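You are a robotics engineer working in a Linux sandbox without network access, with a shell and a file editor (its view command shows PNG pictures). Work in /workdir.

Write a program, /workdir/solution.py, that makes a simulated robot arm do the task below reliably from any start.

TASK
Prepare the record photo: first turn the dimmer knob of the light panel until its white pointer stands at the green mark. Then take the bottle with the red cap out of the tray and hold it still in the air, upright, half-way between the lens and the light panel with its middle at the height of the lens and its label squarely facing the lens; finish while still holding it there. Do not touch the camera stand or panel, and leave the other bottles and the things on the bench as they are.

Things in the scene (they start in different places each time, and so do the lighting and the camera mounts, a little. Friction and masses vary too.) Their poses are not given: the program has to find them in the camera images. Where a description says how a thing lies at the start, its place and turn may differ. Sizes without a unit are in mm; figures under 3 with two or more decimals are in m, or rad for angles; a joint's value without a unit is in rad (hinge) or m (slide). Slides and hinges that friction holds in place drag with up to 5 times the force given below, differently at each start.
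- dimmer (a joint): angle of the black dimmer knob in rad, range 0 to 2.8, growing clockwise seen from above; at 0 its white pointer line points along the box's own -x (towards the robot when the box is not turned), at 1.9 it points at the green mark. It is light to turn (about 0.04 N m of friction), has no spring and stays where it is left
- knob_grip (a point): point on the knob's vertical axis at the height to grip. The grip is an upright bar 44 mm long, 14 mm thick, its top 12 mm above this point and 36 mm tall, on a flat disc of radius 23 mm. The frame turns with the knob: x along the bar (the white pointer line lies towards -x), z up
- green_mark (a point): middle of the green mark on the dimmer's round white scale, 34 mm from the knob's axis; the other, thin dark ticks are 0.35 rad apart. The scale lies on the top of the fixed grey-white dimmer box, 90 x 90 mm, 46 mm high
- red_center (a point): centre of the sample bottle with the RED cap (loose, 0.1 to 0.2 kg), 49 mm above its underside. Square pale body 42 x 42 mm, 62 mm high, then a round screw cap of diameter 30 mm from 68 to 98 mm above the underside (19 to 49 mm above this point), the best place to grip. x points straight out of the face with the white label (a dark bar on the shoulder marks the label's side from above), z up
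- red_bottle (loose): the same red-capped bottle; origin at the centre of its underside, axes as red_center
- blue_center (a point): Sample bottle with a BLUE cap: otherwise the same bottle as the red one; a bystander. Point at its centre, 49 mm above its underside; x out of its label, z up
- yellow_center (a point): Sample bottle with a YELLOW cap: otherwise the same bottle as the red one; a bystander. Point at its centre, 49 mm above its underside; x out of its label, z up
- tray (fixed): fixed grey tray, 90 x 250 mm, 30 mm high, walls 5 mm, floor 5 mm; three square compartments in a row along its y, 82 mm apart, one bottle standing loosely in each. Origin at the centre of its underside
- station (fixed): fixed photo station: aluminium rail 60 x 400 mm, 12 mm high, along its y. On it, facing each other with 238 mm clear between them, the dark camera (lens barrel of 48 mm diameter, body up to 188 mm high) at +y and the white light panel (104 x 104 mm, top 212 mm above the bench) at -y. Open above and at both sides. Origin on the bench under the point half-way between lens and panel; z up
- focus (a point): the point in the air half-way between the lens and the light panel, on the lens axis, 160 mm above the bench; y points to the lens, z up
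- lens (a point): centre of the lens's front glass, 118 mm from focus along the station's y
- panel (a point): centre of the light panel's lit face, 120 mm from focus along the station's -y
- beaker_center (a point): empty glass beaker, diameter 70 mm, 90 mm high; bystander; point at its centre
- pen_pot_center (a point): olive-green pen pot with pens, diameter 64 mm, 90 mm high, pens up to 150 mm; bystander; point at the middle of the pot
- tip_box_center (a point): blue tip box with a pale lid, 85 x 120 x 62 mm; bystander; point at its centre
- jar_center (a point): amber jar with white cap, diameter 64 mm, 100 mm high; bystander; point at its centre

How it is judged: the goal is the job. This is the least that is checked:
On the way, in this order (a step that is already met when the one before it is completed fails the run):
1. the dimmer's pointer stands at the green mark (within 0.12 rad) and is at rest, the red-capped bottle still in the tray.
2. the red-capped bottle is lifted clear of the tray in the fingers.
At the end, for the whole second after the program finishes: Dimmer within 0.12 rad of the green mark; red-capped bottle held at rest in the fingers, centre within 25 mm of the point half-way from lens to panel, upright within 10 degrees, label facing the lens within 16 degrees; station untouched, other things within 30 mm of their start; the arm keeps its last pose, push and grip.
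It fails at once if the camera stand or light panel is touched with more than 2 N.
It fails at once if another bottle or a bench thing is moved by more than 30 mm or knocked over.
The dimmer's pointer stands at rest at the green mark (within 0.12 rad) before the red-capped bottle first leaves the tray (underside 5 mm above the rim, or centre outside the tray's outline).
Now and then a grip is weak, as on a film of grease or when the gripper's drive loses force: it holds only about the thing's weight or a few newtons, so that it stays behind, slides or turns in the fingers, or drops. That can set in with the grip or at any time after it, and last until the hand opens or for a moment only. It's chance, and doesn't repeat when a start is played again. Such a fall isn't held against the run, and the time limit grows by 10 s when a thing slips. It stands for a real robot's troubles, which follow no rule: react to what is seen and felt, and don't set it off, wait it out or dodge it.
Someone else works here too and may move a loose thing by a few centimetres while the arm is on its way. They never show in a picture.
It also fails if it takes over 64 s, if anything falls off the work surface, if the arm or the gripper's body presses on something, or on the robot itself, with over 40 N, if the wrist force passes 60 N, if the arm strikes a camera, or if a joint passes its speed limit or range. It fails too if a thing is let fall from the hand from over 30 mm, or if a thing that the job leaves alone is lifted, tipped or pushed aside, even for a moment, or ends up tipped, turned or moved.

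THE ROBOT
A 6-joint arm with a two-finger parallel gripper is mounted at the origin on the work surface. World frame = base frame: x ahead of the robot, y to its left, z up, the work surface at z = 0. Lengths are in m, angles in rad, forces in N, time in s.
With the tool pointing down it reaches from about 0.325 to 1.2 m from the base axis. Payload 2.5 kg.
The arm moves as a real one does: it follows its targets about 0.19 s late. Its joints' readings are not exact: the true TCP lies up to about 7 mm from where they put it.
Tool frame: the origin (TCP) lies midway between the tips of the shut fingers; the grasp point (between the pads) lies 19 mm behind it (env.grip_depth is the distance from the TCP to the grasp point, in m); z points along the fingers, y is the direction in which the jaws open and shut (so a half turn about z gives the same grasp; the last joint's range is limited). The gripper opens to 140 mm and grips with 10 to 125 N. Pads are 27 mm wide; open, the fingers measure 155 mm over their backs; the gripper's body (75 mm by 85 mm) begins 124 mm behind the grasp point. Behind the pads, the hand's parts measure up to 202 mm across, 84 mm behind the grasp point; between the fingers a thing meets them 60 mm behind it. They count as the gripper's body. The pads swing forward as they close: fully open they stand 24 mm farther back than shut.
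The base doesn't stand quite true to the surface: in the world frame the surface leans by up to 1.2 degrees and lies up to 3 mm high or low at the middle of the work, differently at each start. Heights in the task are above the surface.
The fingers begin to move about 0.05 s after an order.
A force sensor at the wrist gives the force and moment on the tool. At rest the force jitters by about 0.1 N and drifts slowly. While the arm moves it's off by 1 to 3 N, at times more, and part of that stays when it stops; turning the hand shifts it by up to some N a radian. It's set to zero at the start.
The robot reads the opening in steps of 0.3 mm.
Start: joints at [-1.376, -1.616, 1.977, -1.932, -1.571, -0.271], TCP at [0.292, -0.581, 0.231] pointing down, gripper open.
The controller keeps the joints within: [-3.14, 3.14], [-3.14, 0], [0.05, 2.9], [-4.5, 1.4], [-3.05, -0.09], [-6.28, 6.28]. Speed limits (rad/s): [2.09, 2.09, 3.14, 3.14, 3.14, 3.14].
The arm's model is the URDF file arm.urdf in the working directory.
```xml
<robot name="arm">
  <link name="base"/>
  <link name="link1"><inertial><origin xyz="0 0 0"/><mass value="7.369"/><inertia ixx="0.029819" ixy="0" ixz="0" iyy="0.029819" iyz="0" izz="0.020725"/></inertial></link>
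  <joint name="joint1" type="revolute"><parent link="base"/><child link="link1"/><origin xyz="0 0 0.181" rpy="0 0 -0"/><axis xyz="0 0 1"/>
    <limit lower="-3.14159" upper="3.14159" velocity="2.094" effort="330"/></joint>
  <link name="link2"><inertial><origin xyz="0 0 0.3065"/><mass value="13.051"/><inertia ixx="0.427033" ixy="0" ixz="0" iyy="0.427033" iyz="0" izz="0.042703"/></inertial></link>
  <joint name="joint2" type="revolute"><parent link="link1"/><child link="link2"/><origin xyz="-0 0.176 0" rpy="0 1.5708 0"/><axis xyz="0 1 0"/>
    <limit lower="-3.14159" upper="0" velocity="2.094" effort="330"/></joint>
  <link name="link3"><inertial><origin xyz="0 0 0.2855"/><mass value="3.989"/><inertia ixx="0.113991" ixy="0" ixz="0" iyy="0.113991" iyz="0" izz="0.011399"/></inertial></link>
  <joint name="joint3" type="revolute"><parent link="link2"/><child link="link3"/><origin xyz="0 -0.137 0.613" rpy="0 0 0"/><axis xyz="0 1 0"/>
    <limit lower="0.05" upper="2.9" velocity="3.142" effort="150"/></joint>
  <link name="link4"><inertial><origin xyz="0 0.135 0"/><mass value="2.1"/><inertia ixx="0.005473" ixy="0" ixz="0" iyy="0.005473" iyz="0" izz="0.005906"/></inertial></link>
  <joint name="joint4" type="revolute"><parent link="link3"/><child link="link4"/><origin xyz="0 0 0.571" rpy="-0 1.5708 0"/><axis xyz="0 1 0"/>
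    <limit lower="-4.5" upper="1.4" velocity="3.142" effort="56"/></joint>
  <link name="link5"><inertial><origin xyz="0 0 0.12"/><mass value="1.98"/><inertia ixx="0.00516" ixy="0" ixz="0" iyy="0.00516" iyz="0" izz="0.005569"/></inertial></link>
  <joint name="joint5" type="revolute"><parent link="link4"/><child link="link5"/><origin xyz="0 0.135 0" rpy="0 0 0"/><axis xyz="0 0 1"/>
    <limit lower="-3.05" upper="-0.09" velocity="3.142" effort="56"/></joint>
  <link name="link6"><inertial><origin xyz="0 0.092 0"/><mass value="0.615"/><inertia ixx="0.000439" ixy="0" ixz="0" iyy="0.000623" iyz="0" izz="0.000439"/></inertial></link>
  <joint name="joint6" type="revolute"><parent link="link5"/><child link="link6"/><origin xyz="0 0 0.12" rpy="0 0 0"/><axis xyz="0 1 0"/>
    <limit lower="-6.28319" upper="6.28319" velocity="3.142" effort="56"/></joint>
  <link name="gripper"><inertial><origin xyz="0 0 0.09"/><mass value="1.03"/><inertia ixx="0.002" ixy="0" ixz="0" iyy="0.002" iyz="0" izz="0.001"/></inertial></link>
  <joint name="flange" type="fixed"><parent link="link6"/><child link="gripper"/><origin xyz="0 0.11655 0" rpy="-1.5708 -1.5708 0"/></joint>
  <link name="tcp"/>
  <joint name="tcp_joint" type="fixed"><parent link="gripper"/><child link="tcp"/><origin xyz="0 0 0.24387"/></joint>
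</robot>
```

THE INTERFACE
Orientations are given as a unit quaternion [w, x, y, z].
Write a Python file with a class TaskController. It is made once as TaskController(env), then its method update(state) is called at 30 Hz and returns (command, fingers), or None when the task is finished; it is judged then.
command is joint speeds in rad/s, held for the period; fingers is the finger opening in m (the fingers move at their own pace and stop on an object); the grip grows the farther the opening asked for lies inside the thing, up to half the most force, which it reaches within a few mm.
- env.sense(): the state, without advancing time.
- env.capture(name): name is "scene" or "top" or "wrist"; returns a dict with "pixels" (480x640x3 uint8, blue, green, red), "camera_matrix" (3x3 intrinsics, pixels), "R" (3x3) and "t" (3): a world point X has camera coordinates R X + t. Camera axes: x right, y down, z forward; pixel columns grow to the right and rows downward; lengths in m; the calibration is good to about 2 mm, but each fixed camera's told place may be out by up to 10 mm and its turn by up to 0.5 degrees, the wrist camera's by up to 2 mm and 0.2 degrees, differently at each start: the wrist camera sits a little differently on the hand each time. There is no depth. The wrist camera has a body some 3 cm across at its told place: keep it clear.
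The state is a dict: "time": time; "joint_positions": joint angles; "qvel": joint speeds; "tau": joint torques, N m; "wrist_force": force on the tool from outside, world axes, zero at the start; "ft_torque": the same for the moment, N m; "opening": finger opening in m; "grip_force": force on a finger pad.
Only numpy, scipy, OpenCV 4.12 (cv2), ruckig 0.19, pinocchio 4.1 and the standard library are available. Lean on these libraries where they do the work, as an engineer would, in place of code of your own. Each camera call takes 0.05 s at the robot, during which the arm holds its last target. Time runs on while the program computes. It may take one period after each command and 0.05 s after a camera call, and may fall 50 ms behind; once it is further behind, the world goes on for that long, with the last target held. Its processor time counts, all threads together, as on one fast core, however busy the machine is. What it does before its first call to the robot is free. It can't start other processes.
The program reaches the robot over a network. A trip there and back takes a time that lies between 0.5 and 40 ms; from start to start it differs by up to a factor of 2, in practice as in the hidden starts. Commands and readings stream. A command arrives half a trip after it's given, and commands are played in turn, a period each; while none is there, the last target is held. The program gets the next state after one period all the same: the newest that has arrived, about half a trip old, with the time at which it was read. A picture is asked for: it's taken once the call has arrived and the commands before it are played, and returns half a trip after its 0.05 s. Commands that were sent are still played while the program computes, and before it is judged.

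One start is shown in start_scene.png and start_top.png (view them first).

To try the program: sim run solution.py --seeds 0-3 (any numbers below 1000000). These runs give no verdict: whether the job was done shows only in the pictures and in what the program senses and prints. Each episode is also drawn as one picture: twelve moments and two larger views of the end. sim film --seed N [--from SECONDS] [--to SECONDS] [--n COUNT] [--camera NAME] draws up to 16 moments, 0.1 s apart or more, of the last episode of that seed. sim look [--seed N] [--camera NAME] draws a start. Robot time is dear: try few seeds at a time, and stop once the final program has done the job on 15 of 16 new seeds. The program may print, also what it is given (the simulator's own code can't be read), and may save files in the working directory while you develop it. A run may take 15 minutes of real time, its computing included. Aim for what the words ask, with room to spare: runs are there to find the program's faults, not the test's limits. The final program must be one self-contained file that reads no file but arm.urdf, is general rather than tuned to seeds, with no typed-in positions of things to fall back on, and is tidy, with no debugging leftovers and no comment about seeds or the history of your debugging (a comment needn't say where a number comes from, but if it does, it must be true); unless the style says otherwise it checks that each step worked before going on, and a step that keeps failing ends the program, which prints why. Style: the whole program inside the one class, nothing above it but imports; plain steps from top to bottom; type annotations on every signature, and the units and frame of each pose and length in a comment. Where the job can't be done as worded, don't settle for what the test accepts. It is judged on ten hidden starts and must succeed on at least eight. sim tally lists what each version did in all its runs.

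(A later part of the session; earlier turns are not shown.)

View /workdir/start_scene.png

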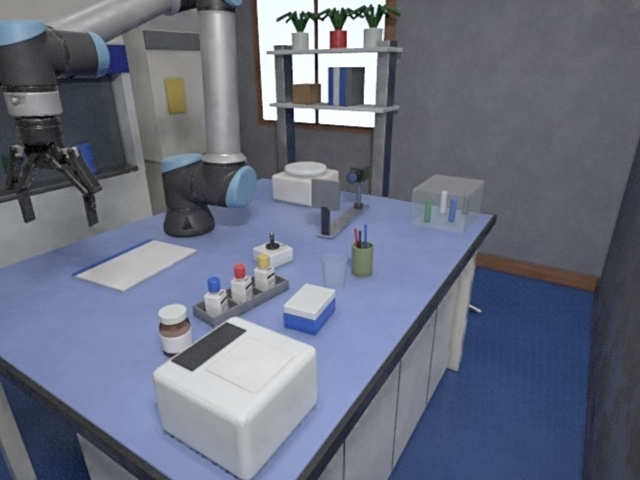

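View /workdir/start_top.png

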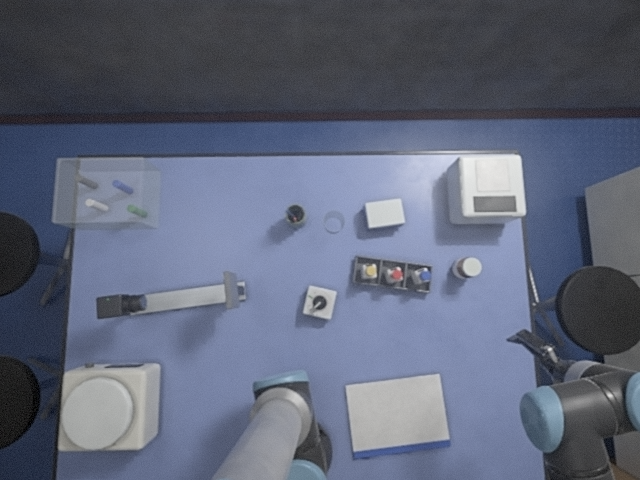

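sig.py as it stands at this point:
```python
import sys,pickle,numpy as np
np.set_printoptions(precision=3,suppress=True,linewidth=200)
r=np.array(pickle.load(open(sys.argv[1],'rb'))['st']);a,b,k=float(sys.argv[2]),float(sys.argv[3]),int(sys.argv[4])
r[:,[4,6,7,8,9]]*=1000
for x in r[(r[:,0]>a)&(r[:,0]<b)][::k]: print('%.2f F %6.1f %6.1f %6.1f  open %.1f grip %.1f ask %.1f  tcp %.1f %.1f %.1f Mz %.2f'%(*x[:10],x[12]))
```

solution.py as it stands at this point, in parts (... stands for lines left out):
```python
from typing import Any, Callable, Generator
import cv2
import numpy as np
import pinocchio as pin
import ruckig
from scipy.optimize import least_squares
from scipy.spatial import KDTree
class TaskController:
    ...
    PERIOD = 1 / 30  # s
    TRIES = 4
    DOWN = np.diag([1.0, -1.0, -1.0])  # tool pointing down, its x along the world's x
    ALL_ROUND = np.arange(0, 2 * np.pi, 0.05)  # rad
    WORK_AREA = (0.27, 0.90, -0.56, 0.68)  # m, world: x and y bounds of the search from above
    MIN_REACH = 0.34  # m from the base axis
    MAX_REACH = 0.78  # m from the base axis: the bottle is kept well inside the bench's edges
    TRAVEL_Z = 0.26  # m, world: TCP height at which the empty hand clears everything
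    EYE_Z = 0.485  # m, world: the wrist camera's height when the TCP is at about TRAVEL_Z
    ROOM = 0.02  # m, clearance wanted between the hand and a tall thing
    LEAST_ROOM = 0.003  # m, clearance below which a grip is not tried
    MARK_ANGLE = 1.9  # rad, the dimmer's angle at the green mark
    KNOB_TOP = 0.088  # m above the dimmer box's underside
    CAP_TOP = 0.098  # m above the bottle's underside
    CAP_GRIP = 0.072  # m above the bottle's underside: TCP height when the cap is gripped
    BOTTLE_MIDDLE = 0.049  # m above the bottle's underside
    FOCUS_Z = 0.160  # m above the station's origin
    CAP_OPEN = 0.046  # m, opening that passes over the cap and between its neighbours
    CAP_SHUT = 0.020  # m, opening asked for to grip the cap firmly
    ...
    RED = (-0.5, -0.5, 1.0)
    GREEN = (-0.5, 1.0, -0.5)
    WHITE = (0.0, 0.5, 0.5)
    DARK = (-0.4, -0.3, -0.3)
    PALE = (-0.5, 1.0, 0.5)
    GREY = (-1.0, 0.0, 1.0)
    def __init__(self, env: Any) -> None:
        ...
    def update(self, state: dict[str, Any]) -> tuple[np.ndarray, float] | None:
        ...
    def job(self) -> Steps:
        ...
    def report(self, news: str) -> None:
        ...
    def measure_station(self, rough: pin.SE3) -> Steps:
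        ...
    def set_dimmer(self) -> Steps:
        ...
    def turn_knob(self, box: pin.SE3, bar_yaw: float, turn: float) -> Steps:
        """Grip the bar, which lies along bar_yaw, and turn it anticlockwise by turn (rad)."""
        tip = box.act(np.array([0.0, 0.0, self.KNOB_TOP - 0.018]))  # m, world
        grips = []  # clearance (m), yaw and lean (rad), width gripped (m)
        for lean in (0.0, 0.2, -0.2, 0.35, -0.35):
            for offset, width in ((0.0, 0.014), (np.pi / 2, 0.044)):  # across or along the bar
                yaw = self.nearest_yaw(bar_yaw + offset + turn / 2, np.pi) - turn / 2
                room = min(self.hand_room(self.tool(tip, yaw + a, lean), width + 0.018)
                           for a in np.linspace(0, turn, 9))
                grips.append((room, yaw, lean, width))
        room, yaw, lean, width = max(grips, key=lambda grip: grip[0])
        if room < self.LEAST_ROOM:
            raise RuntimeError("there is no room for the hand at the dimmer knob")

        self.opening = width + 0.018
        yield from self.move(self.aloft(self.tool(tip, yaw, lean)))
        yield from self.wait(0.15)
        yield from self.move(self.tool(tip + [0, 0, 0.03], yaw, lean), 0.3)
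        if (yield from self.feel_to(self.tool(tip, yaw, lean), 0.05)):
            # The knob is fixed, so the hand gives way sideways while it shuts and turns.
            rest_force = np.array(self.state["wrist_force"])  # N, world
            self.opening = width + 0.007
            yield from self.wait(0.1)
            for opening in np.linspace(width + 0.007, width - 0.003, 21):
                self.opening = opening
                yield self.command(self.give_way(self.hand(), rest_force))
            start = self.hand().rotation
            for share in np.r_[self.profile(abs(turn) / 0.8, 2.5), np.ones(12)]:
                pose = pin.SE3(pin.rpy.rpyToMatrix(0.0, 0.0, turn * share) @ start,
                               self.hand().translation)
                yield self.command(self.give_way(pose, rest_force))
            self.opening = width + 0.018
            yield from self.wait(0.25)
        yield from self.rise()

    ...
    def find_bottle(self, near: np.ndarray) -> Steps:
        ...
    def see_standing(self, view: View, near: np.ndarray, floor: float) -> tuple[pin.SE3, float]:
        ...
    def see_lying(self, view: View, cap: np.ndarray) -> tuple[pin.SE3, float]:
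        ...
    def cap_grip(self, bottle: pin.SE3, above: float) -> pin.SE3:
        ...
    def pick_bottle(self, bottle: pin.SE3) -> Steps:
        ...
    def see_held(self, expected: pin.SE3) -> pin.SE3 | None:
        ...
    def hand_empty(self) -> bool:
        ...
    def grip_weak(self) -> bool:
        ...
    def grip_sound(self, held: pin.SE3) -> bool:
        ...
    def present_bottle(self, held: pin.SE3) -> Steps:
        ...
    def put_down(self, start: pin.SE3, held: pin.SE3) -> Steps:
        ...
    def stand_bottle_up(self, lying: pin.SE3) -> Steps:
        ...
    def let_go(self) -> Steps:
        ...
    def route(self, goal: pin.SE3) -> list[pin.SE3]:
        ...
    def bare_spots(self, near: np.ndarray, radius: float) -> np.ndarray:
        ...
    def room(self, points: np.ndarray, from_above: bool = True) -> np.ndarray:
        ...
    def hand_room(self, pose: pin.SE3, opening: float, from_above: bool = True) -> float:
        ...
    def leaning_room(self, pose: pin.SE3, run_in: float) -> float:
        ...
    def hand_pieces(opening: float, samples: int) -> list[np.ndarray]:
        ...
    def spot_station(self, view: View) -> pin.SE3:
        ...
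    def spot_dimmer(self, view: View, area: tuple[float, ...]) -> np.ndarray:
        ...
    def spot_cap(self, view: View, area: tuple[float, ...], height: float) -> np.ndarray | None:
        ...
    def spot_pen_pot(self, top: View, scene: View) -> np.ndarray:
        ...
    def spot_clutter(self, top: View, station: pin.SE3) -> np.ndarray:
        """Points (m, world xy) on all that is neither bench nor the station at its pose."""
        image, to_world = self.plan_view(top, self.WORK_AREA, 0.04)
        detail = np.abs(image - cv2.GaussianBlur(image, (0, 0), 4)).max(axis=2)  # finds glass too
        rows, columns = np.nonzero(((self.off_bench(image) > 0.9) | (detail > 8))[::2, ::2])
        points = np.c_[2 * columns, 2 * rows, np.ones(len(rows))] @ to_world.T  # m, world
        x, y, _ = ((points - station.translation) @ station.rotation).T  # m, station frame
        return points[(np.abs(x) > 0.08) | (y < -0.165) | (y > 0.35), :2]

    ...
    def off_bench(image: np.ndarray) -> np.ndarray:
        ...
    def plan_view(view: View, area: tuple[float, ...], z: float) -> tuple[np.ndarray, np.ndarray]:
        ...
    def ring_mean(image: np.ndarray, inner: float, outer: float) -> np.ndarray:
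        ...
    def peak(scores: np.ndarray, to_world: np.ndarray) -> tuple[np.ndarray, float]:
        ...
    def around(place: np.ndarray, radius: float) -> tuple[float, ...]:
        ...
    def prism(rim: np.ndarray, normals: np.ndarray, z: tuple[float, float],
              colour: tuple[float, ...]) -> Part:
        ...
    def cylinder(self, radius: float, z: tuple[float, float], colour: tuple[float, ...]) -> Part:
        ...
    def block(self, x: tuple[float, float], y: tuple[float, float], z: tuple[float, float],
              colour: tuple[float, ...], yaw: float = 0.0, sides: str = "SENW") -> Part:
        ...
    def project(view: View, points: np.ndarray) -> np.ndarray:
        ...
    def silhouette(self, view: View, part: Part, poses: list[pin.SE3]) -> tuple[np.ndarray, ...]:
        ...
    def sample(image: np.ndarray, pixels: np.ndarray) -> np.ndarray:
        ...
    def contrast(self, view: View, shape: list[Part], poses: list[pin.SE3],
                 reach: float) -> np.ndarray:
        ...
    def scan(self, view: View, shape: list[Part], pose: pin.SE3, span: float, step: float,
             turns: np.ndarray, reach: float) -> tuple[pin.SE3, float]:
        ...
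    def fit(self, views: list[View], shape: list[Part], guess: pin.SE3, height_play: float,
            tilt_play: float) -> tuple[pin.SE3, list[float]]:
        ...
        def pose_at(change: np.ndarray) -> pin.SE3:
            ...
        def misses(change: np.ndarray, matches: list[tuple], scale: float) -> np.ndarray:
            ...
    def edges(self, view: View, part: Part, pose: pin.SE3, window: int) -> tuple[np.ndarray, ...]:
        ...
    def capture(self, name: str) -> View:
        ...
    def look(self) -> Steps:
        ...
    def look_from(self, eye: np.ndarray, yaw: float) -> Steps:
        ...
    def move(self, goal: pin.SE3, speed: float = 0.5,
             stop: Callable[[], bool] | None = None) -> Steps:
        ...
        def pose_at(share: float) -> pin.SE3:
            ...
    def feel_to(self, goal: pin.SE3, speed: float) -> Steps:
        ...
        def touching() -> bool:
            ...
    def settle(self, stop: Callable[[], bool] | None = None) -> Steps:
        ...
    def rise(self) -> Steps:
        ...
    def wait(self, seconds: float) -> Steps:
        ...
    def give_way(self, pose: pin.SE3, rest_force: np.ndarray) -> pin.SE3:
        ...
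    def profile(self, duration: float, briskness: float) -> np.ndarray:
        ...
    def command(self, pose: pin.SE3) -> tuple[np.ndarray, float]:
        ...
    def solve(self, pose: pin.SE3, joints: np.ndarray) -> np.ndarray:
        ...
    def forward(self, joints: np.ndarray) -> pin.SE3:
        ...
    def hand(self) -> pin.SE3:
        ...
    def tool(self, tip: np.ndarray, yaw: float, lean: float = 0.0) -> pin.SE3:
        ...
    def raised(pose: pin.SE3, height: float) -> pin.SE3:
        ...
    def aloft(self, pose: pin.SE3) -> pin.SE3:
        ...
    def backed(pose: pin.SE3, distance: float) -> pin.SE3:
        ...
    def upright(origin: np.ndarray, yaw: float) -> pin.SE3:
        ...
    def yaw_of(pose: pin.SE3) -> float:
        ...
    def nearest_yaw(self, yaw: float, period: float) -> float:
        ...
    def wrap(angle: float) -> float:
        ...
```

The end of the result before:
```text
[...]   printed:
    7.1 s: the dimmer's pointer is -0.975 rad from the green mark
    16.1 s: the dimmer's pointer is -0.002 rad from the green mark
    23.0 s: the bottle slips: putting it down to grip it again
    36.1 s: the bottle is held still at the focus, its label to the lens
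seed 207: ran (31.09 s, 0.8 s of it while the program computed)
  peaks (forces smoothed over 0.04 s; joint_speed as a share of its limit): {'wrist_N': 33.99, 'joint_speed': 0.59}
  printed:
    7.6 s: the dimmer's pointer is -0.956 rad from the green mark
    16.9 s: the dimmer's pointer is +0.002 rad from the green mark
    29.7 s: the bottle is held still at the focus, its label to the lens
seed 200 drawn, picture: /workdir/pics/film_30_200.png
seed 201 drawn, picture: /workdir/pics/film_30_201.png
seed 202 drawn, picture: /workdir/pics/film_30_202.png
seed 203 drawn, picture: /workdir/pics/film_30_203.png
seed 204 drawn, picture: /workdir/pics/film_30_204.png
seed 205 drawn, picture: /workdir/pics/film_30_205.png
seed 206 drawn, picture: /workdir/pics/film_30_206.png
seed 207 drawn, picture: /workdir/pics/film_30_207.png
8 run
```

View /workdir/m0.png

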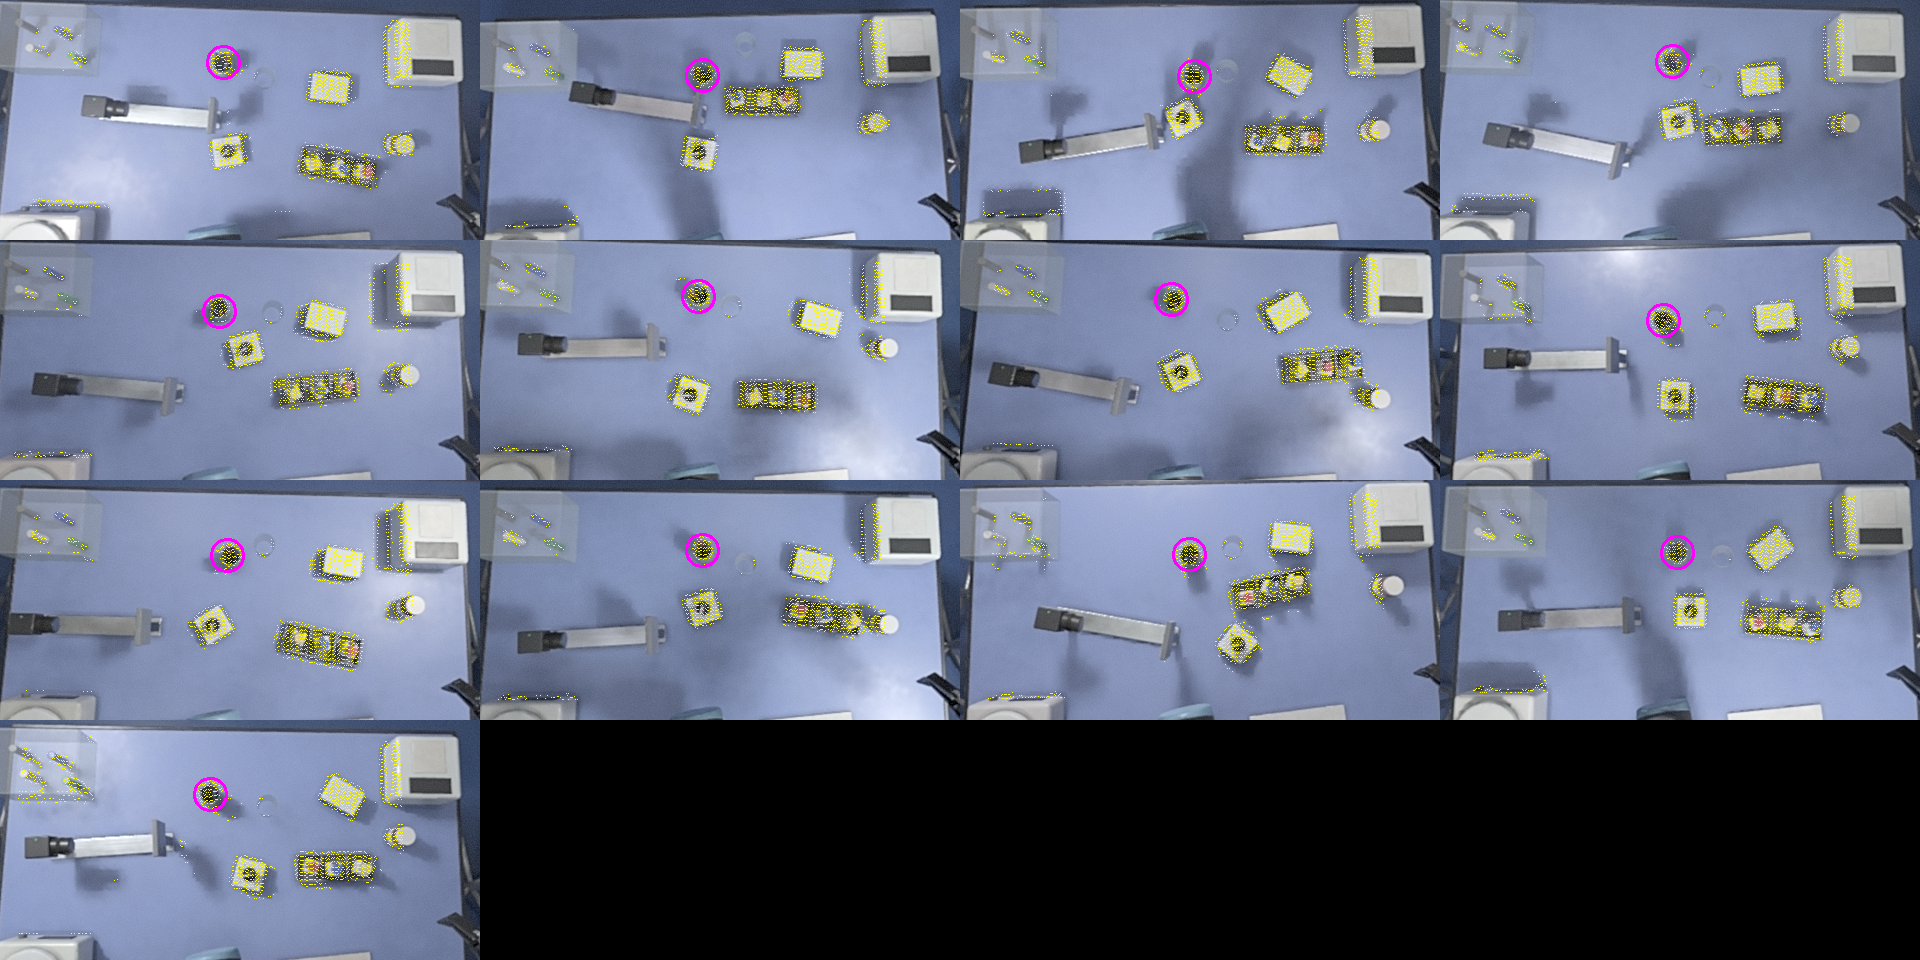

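```bash
cd /workdir; cat with_logs.py tail.py > dev.py; sim run dev.py --seeds 207 > o.txt; grep -vE "spot|cap room|held xyz|top station" o.txt; f=$(ls d/run_* | tail -1); python sig.py $f 10.5 14.5 3; python -c "
import pickle,numpy as np
r=np.array(pickle.load(open('$f','rb'))['st']);n=np.linalg.norm(r[:,1:4],axis=1);print(r[n.argmax(),0],n.max())"
cat > t5.py <<'E'
exec(open('off.py').read())
L=[];seen=set()
for f in sorted(glob.glob('d/run_*'))[1:]:
    r=pickle.load(open(f,'rb'))['views'];top=V(r[0]);k=tuple(top['eye'].round(3))
    if k in seen: continue
    seen.add(k);im,_=T.plan_view(top,T.WORK_AREA,.04);g=np.log(im[...,0]+10)
    d=np.abs(cv2.GaussianBlur(g,(0,0),1)-cv2.GaussianBlur(g,(0,0),3))
    o=im.astype(np.uint8);o[d>0.012]=(0,255,255);L.append(cv2.rotate(o,cv2.ROTATE_90_COUNTERCLOCKWISE))
grid(L[:12],3)
E
python t5.py
```

View /workdir/m0.png

```text
seed 207: ran (31.22 s, 0.92 s of it while the program computed)
  peaks (forces smoothed over 0.04 s; joint_speed as a share of its limit): {'wrist_N': 34.11, 'joint_speed': 0.59}
  printed:
    d/run_1799217932695545.pkl
      4.8 [v3] station xyz[549.2 217.5  -1.2] rpy[0. 1. 2.] [0.891 1.    0.717 0.662]
      7.6 [v5] box xyz[ 426.3 -120.7   -1.6] rpy[ -0.    0.  -30.1] [0.95 0.85 0.9 ]
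      7.6 [v5] knob xyz[ 427.2 -120.9   -1.6] rpy[ -0.   -0.  -84.3] [1.]
    7.6 s: the dimmer's pointer is -0.954 rad from the green mark
      7.6 [v5] grip 0.020 1.671 0.000 0.014 [0.02 0.02 0.02 0.02 0.02 0.02 0.02 0.02 0.02 0.02]
      17.0 [v6] box xyz[ 425.9 -119.2   -2.4] rpy[ -0.    0.  -29.9] [1.    0.875 0.85 ]
      17.0 [v6] knob xyz[ 426.6 -119.7   -2.4] rpy[  -0.    -0.  -138.9] [1.]
    17.0 s: the dimmer's pointer is +0.002 rad from the green mark
      18.4 [v7] standing xyz[ 673.  -122.5   -4.1] rpy[ -0.    0.  -37.2] [1.    0.775 0.95 ] 0.792
      18.4 [v7] lying xyz[ 679.  -153.6   -1.7] rpy[-0.   0.  96.6] [0.35 0.25] 0.428
      21.2 [v8] standing xyz[ 671.8 -125.2   -2.2] rpy[ -0.1   0.1 -37.9] [0.925 0.368 1.   ] 0.805
      23.2 [v9] standing xyz[ 671.7 -125.3   -1.3] rpy[ -0.1   0.1 -38. ] [0.925 0.303 1.   ] 0.662
      23.2 [v9] bottom xyz[-0.2  0.3 71.1] rpy[179.9  -0.1   0.1]
      23.8 [v10] via [0.337 0.071 0.206] 0.044 0.010
    29.9 s: the bottle is held still at the focus, its label to the lens
seed 207 drawn, picture: /workdir/pics/film_31_207.png
1 run
10.53 F   -3.1    1.9   -0.2  open 31.9 grip 0.0 ask 32.0  tcp 426.3 -120.7 98.4 Mz -0.07
10.62 F   -3.1    1.9    0.2  open 31.9 grip 0.0 ask 32.0  tcp 426.3 -120.7 97.5 Mz -0.06
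10.72 F   -3.3    2.0    0.3  open 31.9 grip 0.0 ask 32.0  tcp 426.3 -120.7 94.1 Mz -0.06
10.82 F   -3.0    2.2    0.1  open 31.9 grip 0.0 ask 32.0  tcp 426.3 -120.7 89.2 Mz -0.05
10.93 F   -2.9    1.8   -0.2  open 31.9 grip 0.0 ask 32.0  tcp 426.3 -120.7 84.2 Mz -0.06
11.03 F   -3.3    2.1   -0.1  open 31.9 grip 0.0 ask 32.0  tcp 426.3 -120.7 79.3 Mz -0.07
11.12 F   -2.9    2.2    0.1  open 31.9 grip 0.0 ask 32.0  tcp 426.3 -120.7 74.3 Mz -0.06
11.22 F   -2.7    1.7    0.4  open 31.9 grip 0.0 ask 32.0  tcp 426.3 -120.7 70.2 Mz -0.06
11.32 F   -2.5    2.5   -0.2  open 31.9 grip 0.0 ask 32.0  tcp 426.3 -120.7 68.5 Mz -0.06
11.43 F   -2.6    2.3   -0.1  open 31.9 grip 0.0 ask 32.0  tcp 426.3 -120.7 68.4 Mz -0.07
11.53 F   -2.9    2.1    0.1  open 31.9 grip 0.0 ask 32.0  tcp 426.3 -120.7 68.4 Mz -0.06
11.62 F   -3.0    2.0    0.1  open 31.9 grip 0.0 ask 32.0  tcp 426.3 -120.7 68.4 Mz -0.06
11.72 F   -3.0    2.1    0.1  open 22.6 grip 0.0 ask 21.0  tcp 426.3 -120.7 68.4 Mz -0.07
11.82 F   -3.1    2.2   -0.2  open 20.6 grip 0.0 ask 20.0  tcp 426.3 -120.7 68.4 Mz -0.06
11.93 F   -6.5    2.4    3.1  open 19.3 grip 1.7 ask 18.5  tcp 426.3 -120.7 68.4 Mz -0.06
12.03 F  -14.2    3.1   11.0  open 17.9 grip 5.6 ask 17.0  tcp 426.1 -120.7 68.4 Mz -0.06
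12.12 F  -21.0    3.9   18.3  open 16.6 grip 9.1 ask 15.5  tcp 425.7 -120.7 68.4 Mz -0.09
12.22 F  -25.6    4.0   22.9  open 14.9 grip 11.4 ask 14.0  tcp 425.1 -120.7 68.4 Mz -0.10
12.32 F  -27.6    4.2   25.5  open 13.6 grip 13.9 ask 12.5  tcp 424.5 -120.7 68.4 Mz -0.09
12.43 F  -20.9    3.9   20.6  open 12.6 grip 30.7 ask 11.0  tcp 423.9 -120.6 68.4 Mz -0.04
12.53 F  -12.8    2.4   11.8  open 12.3 grip 37.6 ask 11.0  tcp 423.3 -120.6 68.4 Mz -0.02
12.62 F   -4.8    0.6    3.9  open 12.3 grip 37.1 ask 11.0  tcp 423.1 -120.6 68.4 Mz 0.01
12.72 F    0.3   -0.7   -1.5  open 12.3 grip 36.8 ask 11.0  tcp 423.1 -120.7 68.4 Mz 0.04
12.82 F    2.1   -0.8   -4.0  open 12.3 grip 36.7 ask 11.0  tcp 423.2 -120.7 68.4 Mz 0.05
12.93 F    2.4   -0.3   -3.8  open 12.3 grip 36.7 ask 11.0  tcp 423.4 -120.8 68.4 Mz 0.06
13.03 F    2.3   -0.1   -2.6  open 12.3 grip 36.7 ask 11.0  tcp 423.5 -120.8 68.4 Mz 0.06
13.12 F    1.7    1.1   -1.6  open 12.3 grip 36.9 ask 11.0  tcp 423.7 -120.8 68.4 Mz 0.06
13.22 F    0.6    0.8    0.0  open 12.3 grip 37.0 ask 11.0  tcp 423.8 -120.8 68.4 Mz 0.05
13.32 F   -0.6    1.4    0.5  open 12.3 grip 37.0 ask 11.0  tcp 423.8 -120.8 68.4 Mz 0.05
13.43 F   -0.6    0.2    0.7  open 12.3 grip 37.0 ask 11.0  tcp 423.9 -120.8 68.4 Mz 0.05
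13.53 F   -1.0    0.3    0.0  open 12.3 grip 37.0 ask 11.0  tcp 423.9 -120.8 68.4 Mz 0.05
13.62 F    0.1    0.0    0.0  open 12.3 grip 37.0 ask 11.0  tcp 423.9 -120.8 68.4 Mz 0.05
13.72 F    0.8   -0.8   -1.2  open 12.3 grip 37.0 ask 11.0  tcp 424.0 -120.9 68.4 Mz 0.05
13.82 F    0.7   -1.3   -1.1  open 12.3 grip 37.0 ask 11.0  tcp 424.1 -120.9 68.4 Mz 0.07
13.93 F   -0.1   -0.6   -0.6  open 12.3 grip 37.1 ask 11.0  tcp 424.2 -121.0 68.4 Mz 0.05
14.03 F   -0.6   -0.3    1.5  open 12.3 grip 37.2 ask 11.0  tcp 424.2 -121.0 68.4 Mz 0.05
14.12 F   -1.5    0.5    1.8  open 12.3 grip 37.3 ask 11.0  tcp 424.2 -121.1 68.4 Mz 0.04
14.22 F   -1.9    0.5    3.0  open 12.3 grip 37.4 ask 11.0  tcp 424.2 -121.1 68.4 Mz 0.04
14.32 F   -2.1    0.4    3.1  open 12.3 grip 37.4 ask 11.0  tcp 424.2 -121.1 68.4 Mz 0.05
14.43 F   -2.2    0.7    3.2  open 12.3 grip 37.4 ask 11.0  tcp 424.2 -121.1 68.4 Mz 0.04
12.325 37.80634382004142
d/run_1799217976516518.pkl
```

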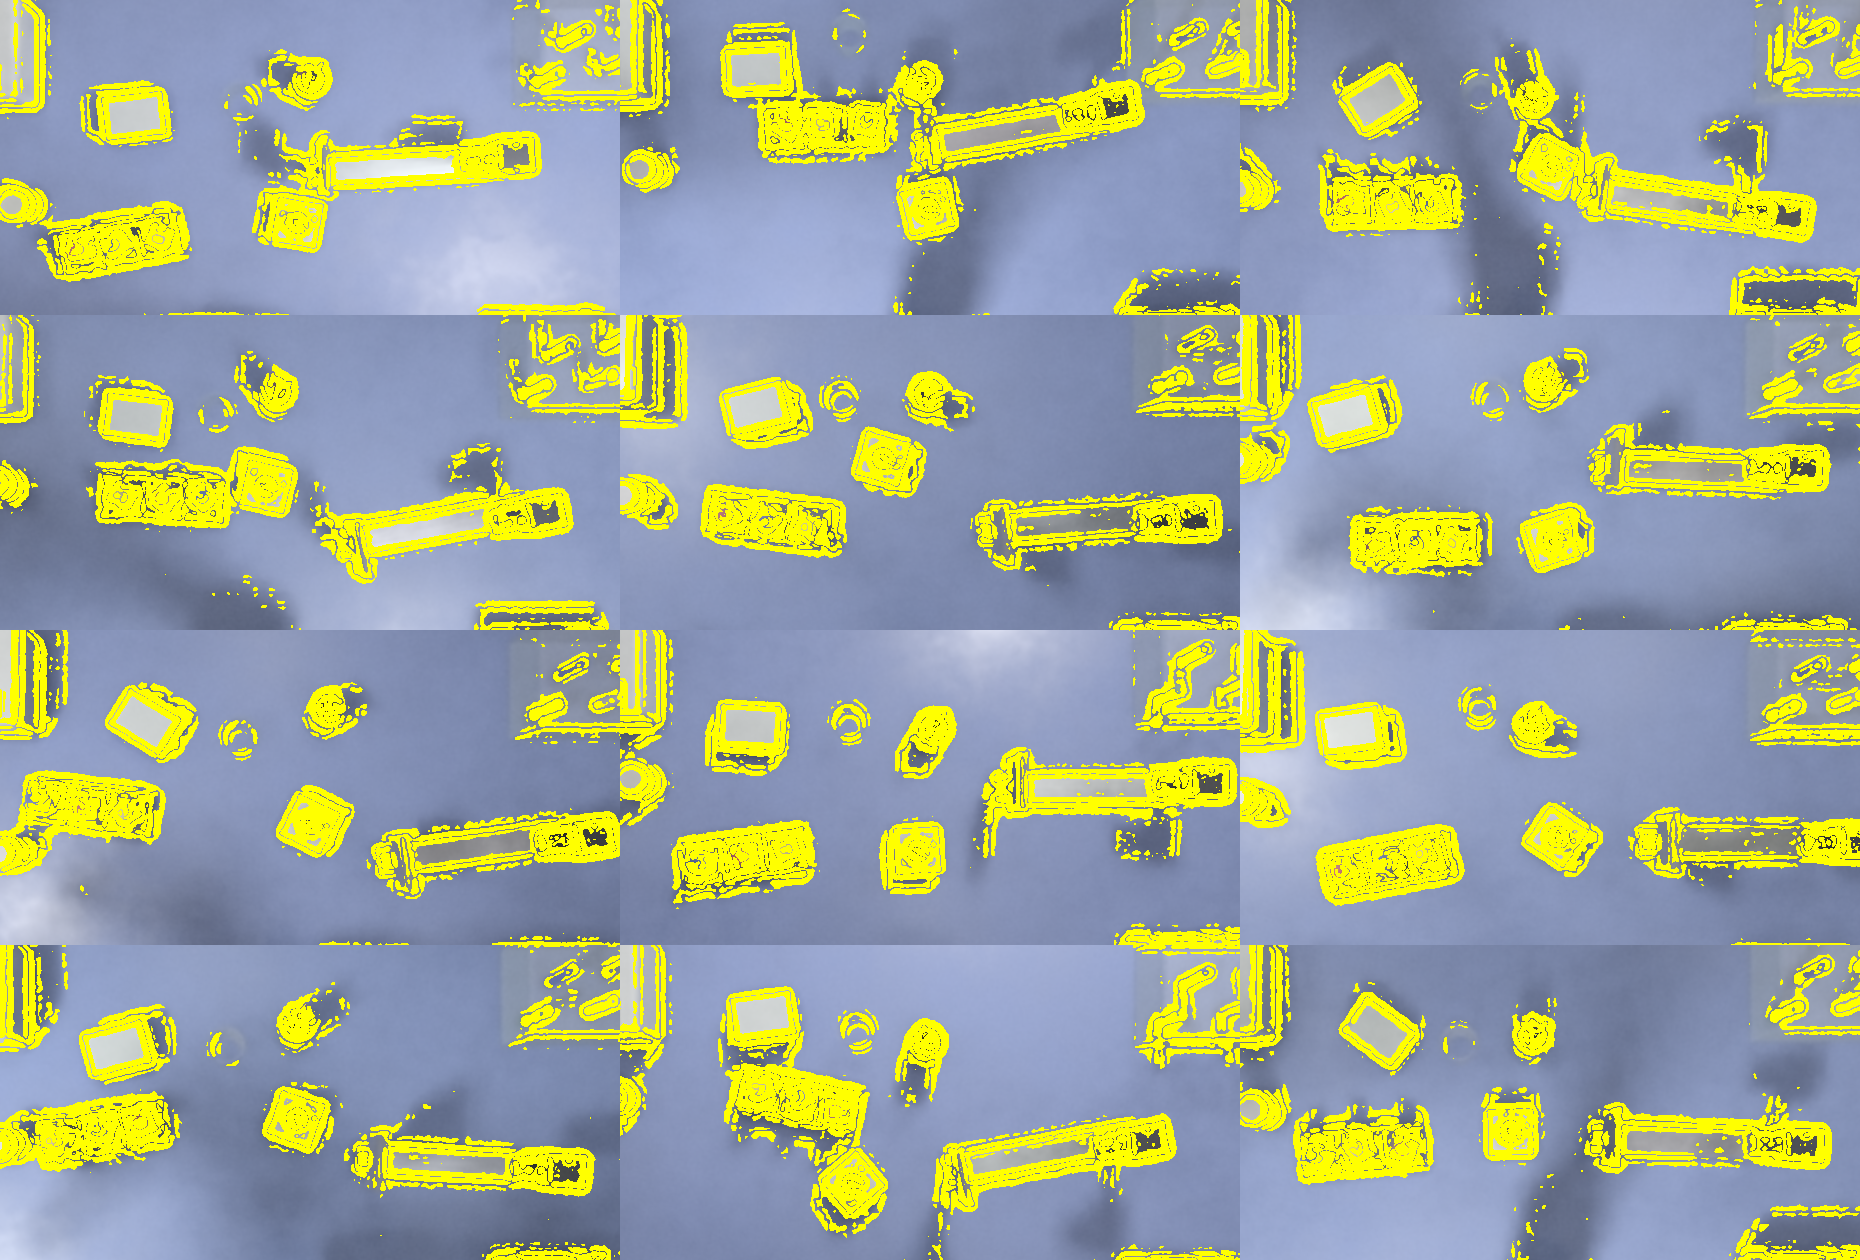

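```bash
cd /workdir; python - <<'E'
exec(open('ed.py').read())
between("            self.opening = width + 0.007\n","            start = self.hand().rotation",'''            self.opening = width + 0.009
            yield from self.wait(0.1)
            for _ in range(round(4.0 / self.PERIOD)):
                if self.opening <= width - 0.003:
                    break
                if np.linalg.norm((self.state["wrist_force"] - rest_force)[:2]) < 6:
                    self.opening -= 0.0004  # m; waits while one finger alone presses on the bar
                yield self.command(self.give_way(self.hand(), rest_force))
''')
between("        detail = np.abs(image","        points = np.c_[2 * columns",'''        shade = np.log(image[..., 0] + 10)
        detail = cv2.GaussianBlur(shade, (0, 0), 1) - cv2.GaussianBlur(shade, (0, 0), 3)
        taken = (self.off_bench(image) > 0.9) | (np.abs(detail) > 0.012)  # glass is only edges
        rows, columns = np.nonzero(taken[::2, ::2])
''')
save()
E
awk 'length>100' solution.py; md5sum solution.py; sim run solution.py --seeds 300-307 | grep -v drawn
```

```text
bee02a634fe962294c4baa2f3e1c4efc  solution.py
seed 300: ran (32.38 s, 0.86 s of it while the program computed)
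  peaks (forces smoothed over 0.04 s; joint_speed as a share of its limit): {'wrist_N': 7.47, 'joint_speed': 0.59}
  printed:
    7.8 s: the dimmer's pointer is -1.064 rad from the green mark
    17.6 s: the dimmer's pointer is +0.000 rad from the green mark
    31.0 s: the bottle is held still at the focus, its label to the lens
seed 301: ran (32.8 s, 0.94 s of it while the program computed)
  peaks (forces smoothed over 0.04 s; joint_speed as a share of its limit): {'wrist_N': 15.29, 'joint_speed': 0.56}
  printed:
    7.2 s: the dimmer's pointer is -1.447 rad from the green mark
    17.6 s: the dimmer's pointer is -0.001 rad from the green mark
    31.4 s: the bottle is held still at the focus, its label to the lens
seed 302: ran (30.48 s, 0.99 s of it while the program computed)
  peaks (forces smoothed over 0.04 s; joint_speed as a share of its limit): {'wrist_N': 7.46, 'joint_speed': 0.57}
  printed:
    7.4 s: the dimmer's pointer is -0.805 rad from the green mark
    16.7 s: the dimmer's pointer is -0.001 rad from the green mark
    29.1 s: the bottle is held still at the focus, its label to the lens
seed 303: ran (33.59 s, 0.8 s of it while the program computed)
  peaks (forces smoothed over 0.04 s; joint_speed as a share of its limit): {'wrist_N': 10.02, 'joint_speed': 0.59}
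  printed:
    8.2 s: the dimmer's pointer is -1.302 rad from the green mark
    17.8 s: the dimmer's pointer is -0.003 rad from the green mark
    32.2 s: the bottle is held still at the focus, its label to the lens
seed 304: ran (31.6 s, 0.88 s of it while the program computed)
  peaks (forces smoothed over 0.04 s; joint_speed as a share of its limit): {'wrist_N': 9.92, 'joint_speed': 0.6}
  printed:
    7.3 s: the dimmer's pointer is -1.198 rad from the green mark
    17.9 s: the dimmer's pointer is +0.005 rad from the green mark
    30.2 s: the bottle is held still at the focus, its label to the lens
seed 305: ran (31.32 s, 0.96 s of it while the program computed)
  peaks (forces smoothed over 0.04 s; joint_speed as a share of its limit): {'wrist_N': 6.91, 'joint_speed': 0.58}
  printed:
    7.3 s: the dimmer's pointer is -1.380 rad from the green mark
    16.8 s: the dimmer's pointer is -0.021 rad from the green mark
    30.0 s: the bottle is held still at the focus, its label to the lens
seed 306: ran (32.2 s, 0.94 s of it while the program computed)
  peaks (forces smoothed over 0.04 s; joint_speed as a share of its limit): {'wrist_N': 11.01, 'joint_speed': 0.59}
  printed:
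    7.6 s: the dimmer's pointer is -1.447 rad from the green mark
    17.6 s: the dimmer's pointer is +0.003 rad from the green mark
    30.9 s: the bottle is held still at the focus, its label to the lens
seed 307: ran (31.73 s, 0.91 s of it while the program computed)
  peaks (forces smoothed over 0.04 s; joint_speed as a share of its limit): {'wrist_N': 16.09, 'joint_speed': 0.58}
  printed:
    7.5 s: the dimmer's pointer is -1.272 rad from the green mark
    17.1 s: the dimmer's pointer is -0.004 rad from the green mark
    30.4 s: the bottle is held still at the focus, its label to the lens
8 run
```

```bash
cd /workdir; sim run solution.py --seeds 308-315 | grep -v drawn; python -c "
import cv2,numpy as np,glob
L=[]
for s in range(300,316):
    im=cv2.imread(glob.glob(f'pics/film_*_{s}.png')[0])[675:]
    t=np.hstack([cv2.resize(im[0:360,140:440],(225,270)),im[110:380,680:1100]]);cv2.putText(t,str(s),(3,20),0,.7,(0,255,255),2);L.append(t)
L+=[L[0]*0]*2
cv2.imwrite('m0.png',np.vstack([np.hstack(L[i:i+3]) for i in range(0,18,3)]))"
```

View /workdir/m0.png

```text
seed 308: ran (33.47 s, 0.88 s of it while the program computed)
  peaks (forces smoothed over 0.04 s; joint_speed as a share of its limit): {'wrist_N': 10.26, 'joint_speed': 0.59}
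  printed:
    7.7 s: the dimmer's pointer is -0.874 rad from the green mark
    19.0 s: the dimmer's pointer is +0.005 rad from the green mark
    32.1 s: the bottle is held still at the focus, its label to the lens
seed 309: ran (32.82 s, 0.98 s of it while the program computed)
  peaks (forces smoothed over 0.04 s; joint_speed as a share of its limit): {'wrist_N': 10.22, 'joint_speed': 0.59}
  printed:
    7.4 s: the dimmer's pointer is -0.711 rad from the green mark
    16.9 s: the dimmer's pointer is +0.008 rad from the green mark
    31.5 s: the bottle is held still at the focus, its label to the lens
seed 310: ran (32.31 s, 0.85 s of it while the program computed)
  peaks (forces smoothed over 0.04 s; joint_speed as a share of its limit): {'wrist_N': 9.44, 'joint_speed': 0.59}
  printed:
    7.7 s: the dimmer's pointer is -1.135 rad from the green mark
    17.4 s: the dimmer's pointer is -0.001 rad from the green mark
    31.0 s: the bottle is held still at the focus, its label to the lens
seed 311: ran (32.87 s, 0.75 s of it while the program computed)
  peaks (forces smoothed over 0.04 s; joint_speed as a share of its limit): {'wrist_N': 9.7, 'joint_speed': 0.59}
  printed:
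    7.8 s: the dimmer's pointer is -1.313 rad from the green mark
    18.8 s: the dimmer's pointer is -0.001 rad from the green mark
    31.5 s: the bottle is held still at the focus, its label to the lens
seed 312: ran (33.17 s, 0.83 s of it while the program computed)
  peaks (forces smoothed over 0.04 s; joint_speed as a share of its limit): {'wrist_N': 11.56, 'joint_speed': 0.59}
  printed:
    7.9 s: the dimmer's pointer is -0.736 rad from the green mark
    17.5 s: the dimmer's pointer is -0.001 rad from the green mark
    31.8 s: the bottle is held still at the focus, its label to the lens
seed 313: ran (31.08 s, 0.66 s of it while the program computed)
  peaks (forces smoothed over 0.04 s; joint_speed as a share of its limit): {'wrist_N': 9.63, 'joint_speed': 0.59}
  printed:
    7.4 s: the dimmer's pointer is -1.435 rad from the green mark
    17.0 s: the dimmer's pointer is -0.001 rad from the green mark
    29.7 s: the bottle is held still at the focus, its label to the lens
seed 314: ran (32.74 s, 0.95 s of it while the program computed)
  peaks (forces smoothed over 0.04 s; joint_speed as a share of its limit): {'wrist_N': 11.35, 'joint_speed': 0.59}
  printed:
    7.9 s: the dimmer's pointer is -0.780 rad from the green mark
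    17.9 s: the dimmer's pointer is +0.000 rad from the green mark
    31.4 s: the bottle is held still at the focus, its label to the lens
seed 315: ran (33.14 s, 0.85 s of it while the program computed)
  peaks (forces smoothed over 0.04 s; joint_speed as a share of its limit): {'wrist_N': 6.05, 'joint_speed': 0.59}
  printed:
    7.9 s: the dimmer's pointer is -1.155 rad from the green mark
    17.2 s: the dimmer's pointer is +0.007 rad from the green mark
    31.8 s: the bottle is held still at the focus, its label to the lens
8 run
```

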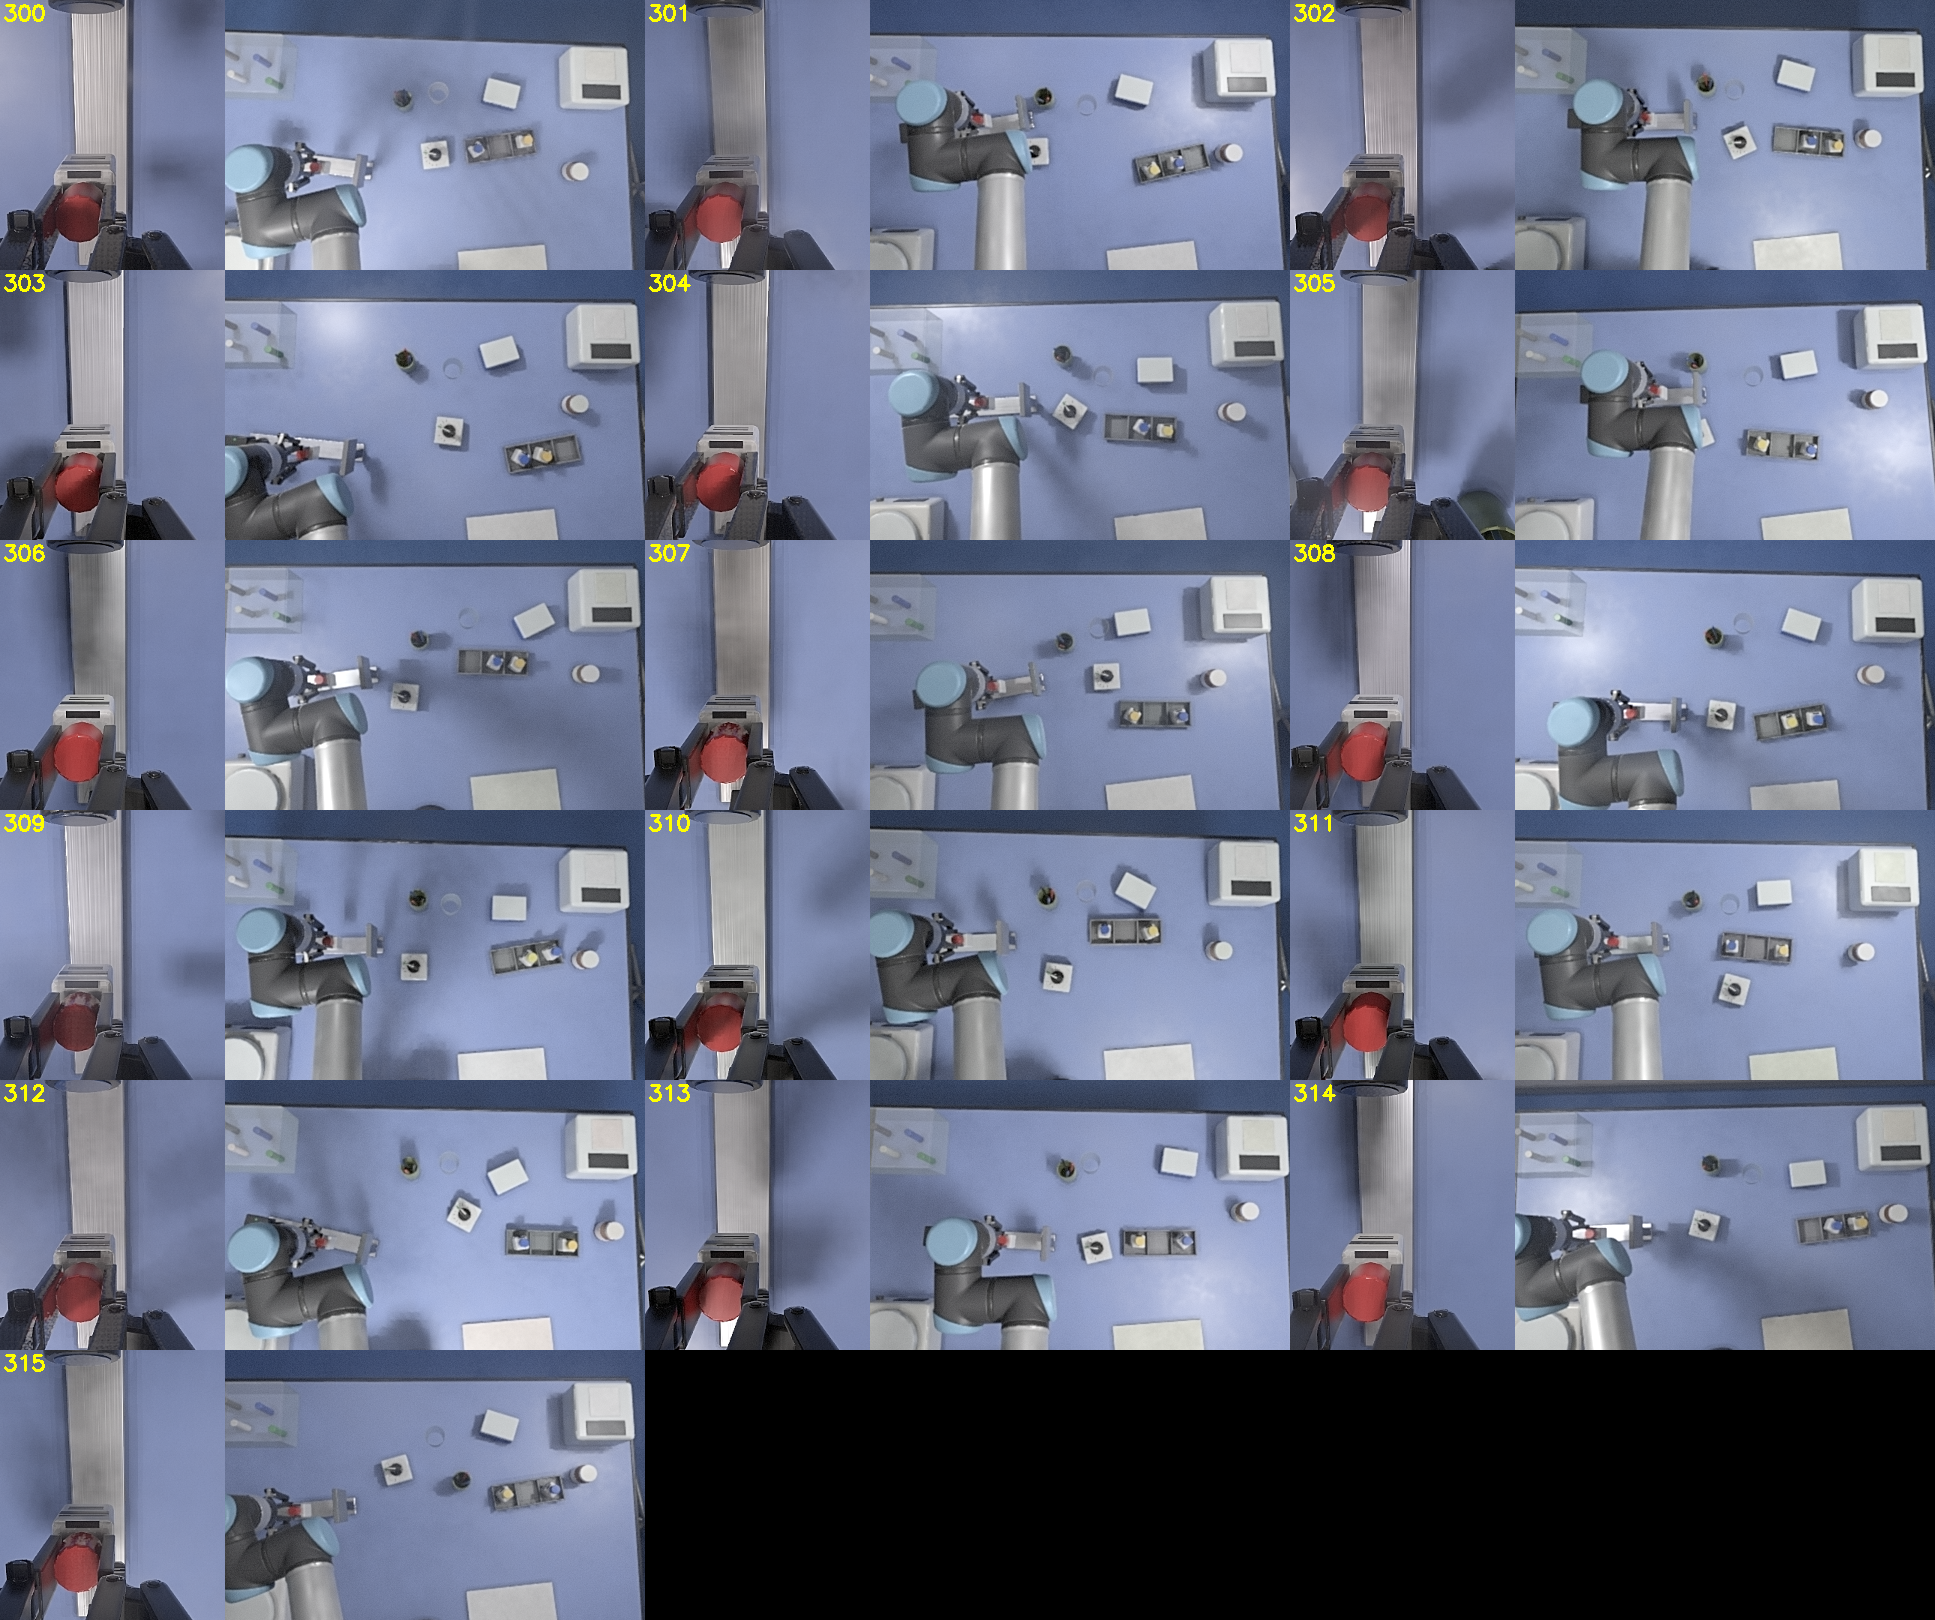

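```bash
cd /workdir; cat > t6.py <<'E'
exec(open('off.py').read())
seen=set()
for f in sorted(glob.glob('d/run_*'))[1:]:
    r=pickle.load(open(f,'rb'))['views'];top=V(r[0]);k=tuple(top['eye'].round(3))
    if k in seen: continue
    seen.add(k);T.station=T.spot_station(top);T.pen_pot=T.spot_pen_pot(top,V(r[1]));T.clutter=KDTree(T.spot_clutter(top,T.station))
    cap=T.spot_cap(top,T.WORK_AREA,.1);f0=T.station.translation
    print([int(1000*np.linalg.norm((T.bare_spots(p,rad)[0]-p)[:2])) for p in (cap,(cap+f0)/2,f0) for rad in (.05,.07)])
E
python t6.py; sim tally; md5sum solution.py; grep -n "log(\|seed" solution.py
```

```text
d/run_1799218264744588.pkl
[120, 140, 19, 28, 82, 101]
[120, 141, 126, 152, 82, 107]
[116, 140, 19, 197, 82, 101]
[120, 140, 60, 161, 82, 101]
[116, 134, 19, 39, 82, 101]
[116, 140, 40, 60, 82, 101]
[120, 161, 39, 60, 82, 101]
[116, 197, 72, 100, 82, 101]
[101, 121, 44, 72, 82, 101]
[113, 134, 72, 89, 82, 101]
[107, 212, 60, 116, 82, 101]
[107, 126, 128, 156, 82, 101]
[107, 134, 40, 188, 82, 101]
[134, 172, 60, 84, 82, 101]
versions 1-1: 2 runs
version 2, explore.py: 2 runs, on seeds 4,17; peak wrist force 2 N, highest fall 0 mm, largest shift of a thing to be left alone 0 mm
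version 3, ex2.py: 1 runs, on seeds 1; peak wrist force 2 N, highest fall 0 mm, largest shift of a thing to be left alone 0 mm
version 4, dev.py: 1 runs, on seeds 5; peak wrist force 17 N, highest fall 0 mm, largest shift of a thing to be left alone 0 mm
version 5, dev.py: 2 runs, on seeds 4,17; peak wrist force 25 N, highest fall 0 mm, largest shift of a thing to be left alone 0 mm
version 6, dev.py: 6 runs, on seeds 100-105; peak wrist force 14 N, highest fall 0 mm, largest shift of a thing to be left alone 0 mm
version 7, dev.py: 2 runs, on seeds 110-111; peak wrist force 8 N, highest fall 97 mm, largest shift of a thing to be left alone 0 mm
version 8, dev.py: 3 runs, on seeds 111-113; peak wrist force 60 N, highest fall 108 mm, largest shift of a thing to be left alone 0 mm
version 9, dev.py: 2 runs, on seeds 111,113; peak wrist force 16 N, highest fall 97 mm, largest shift of a thing to be left alone 0 mm
version 10, dev.py: 1 runs, on seeds 114; peak wrist force 17 N, highest fall 7 mm, largest shift of a thing to be left alone 0 mm
version 11, solution.py: 8 runs, on seeds 200-207; peak wrist force 34 N, highest fall 0 mm, largest shift of a thing to be left alone 0 mm
version 12, dev.py: 1 runs, on seeds 207; peak wrist force 34 N, highest fall 0 mm, largest shift of a thing to be left alone 0 mm
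version 13, solution.py as it stands: 16 runs, on seeds 300-315; peak wrist force 16 N, highest fall 0 mm, largest shift of a thing to be left alone 0 mm
bee02a634fe962294c4baa2f3e1c4efc  solution.py
540:        blue = np.log(image[..., 0] + 10)
556:        red = np.log(image[..., 2] + 10)
557:        white = red - 2 * np.abs(np.log(image[..., 0] + 10) - red)
583:        shade = np.log(image[..., 0] + 10)
```

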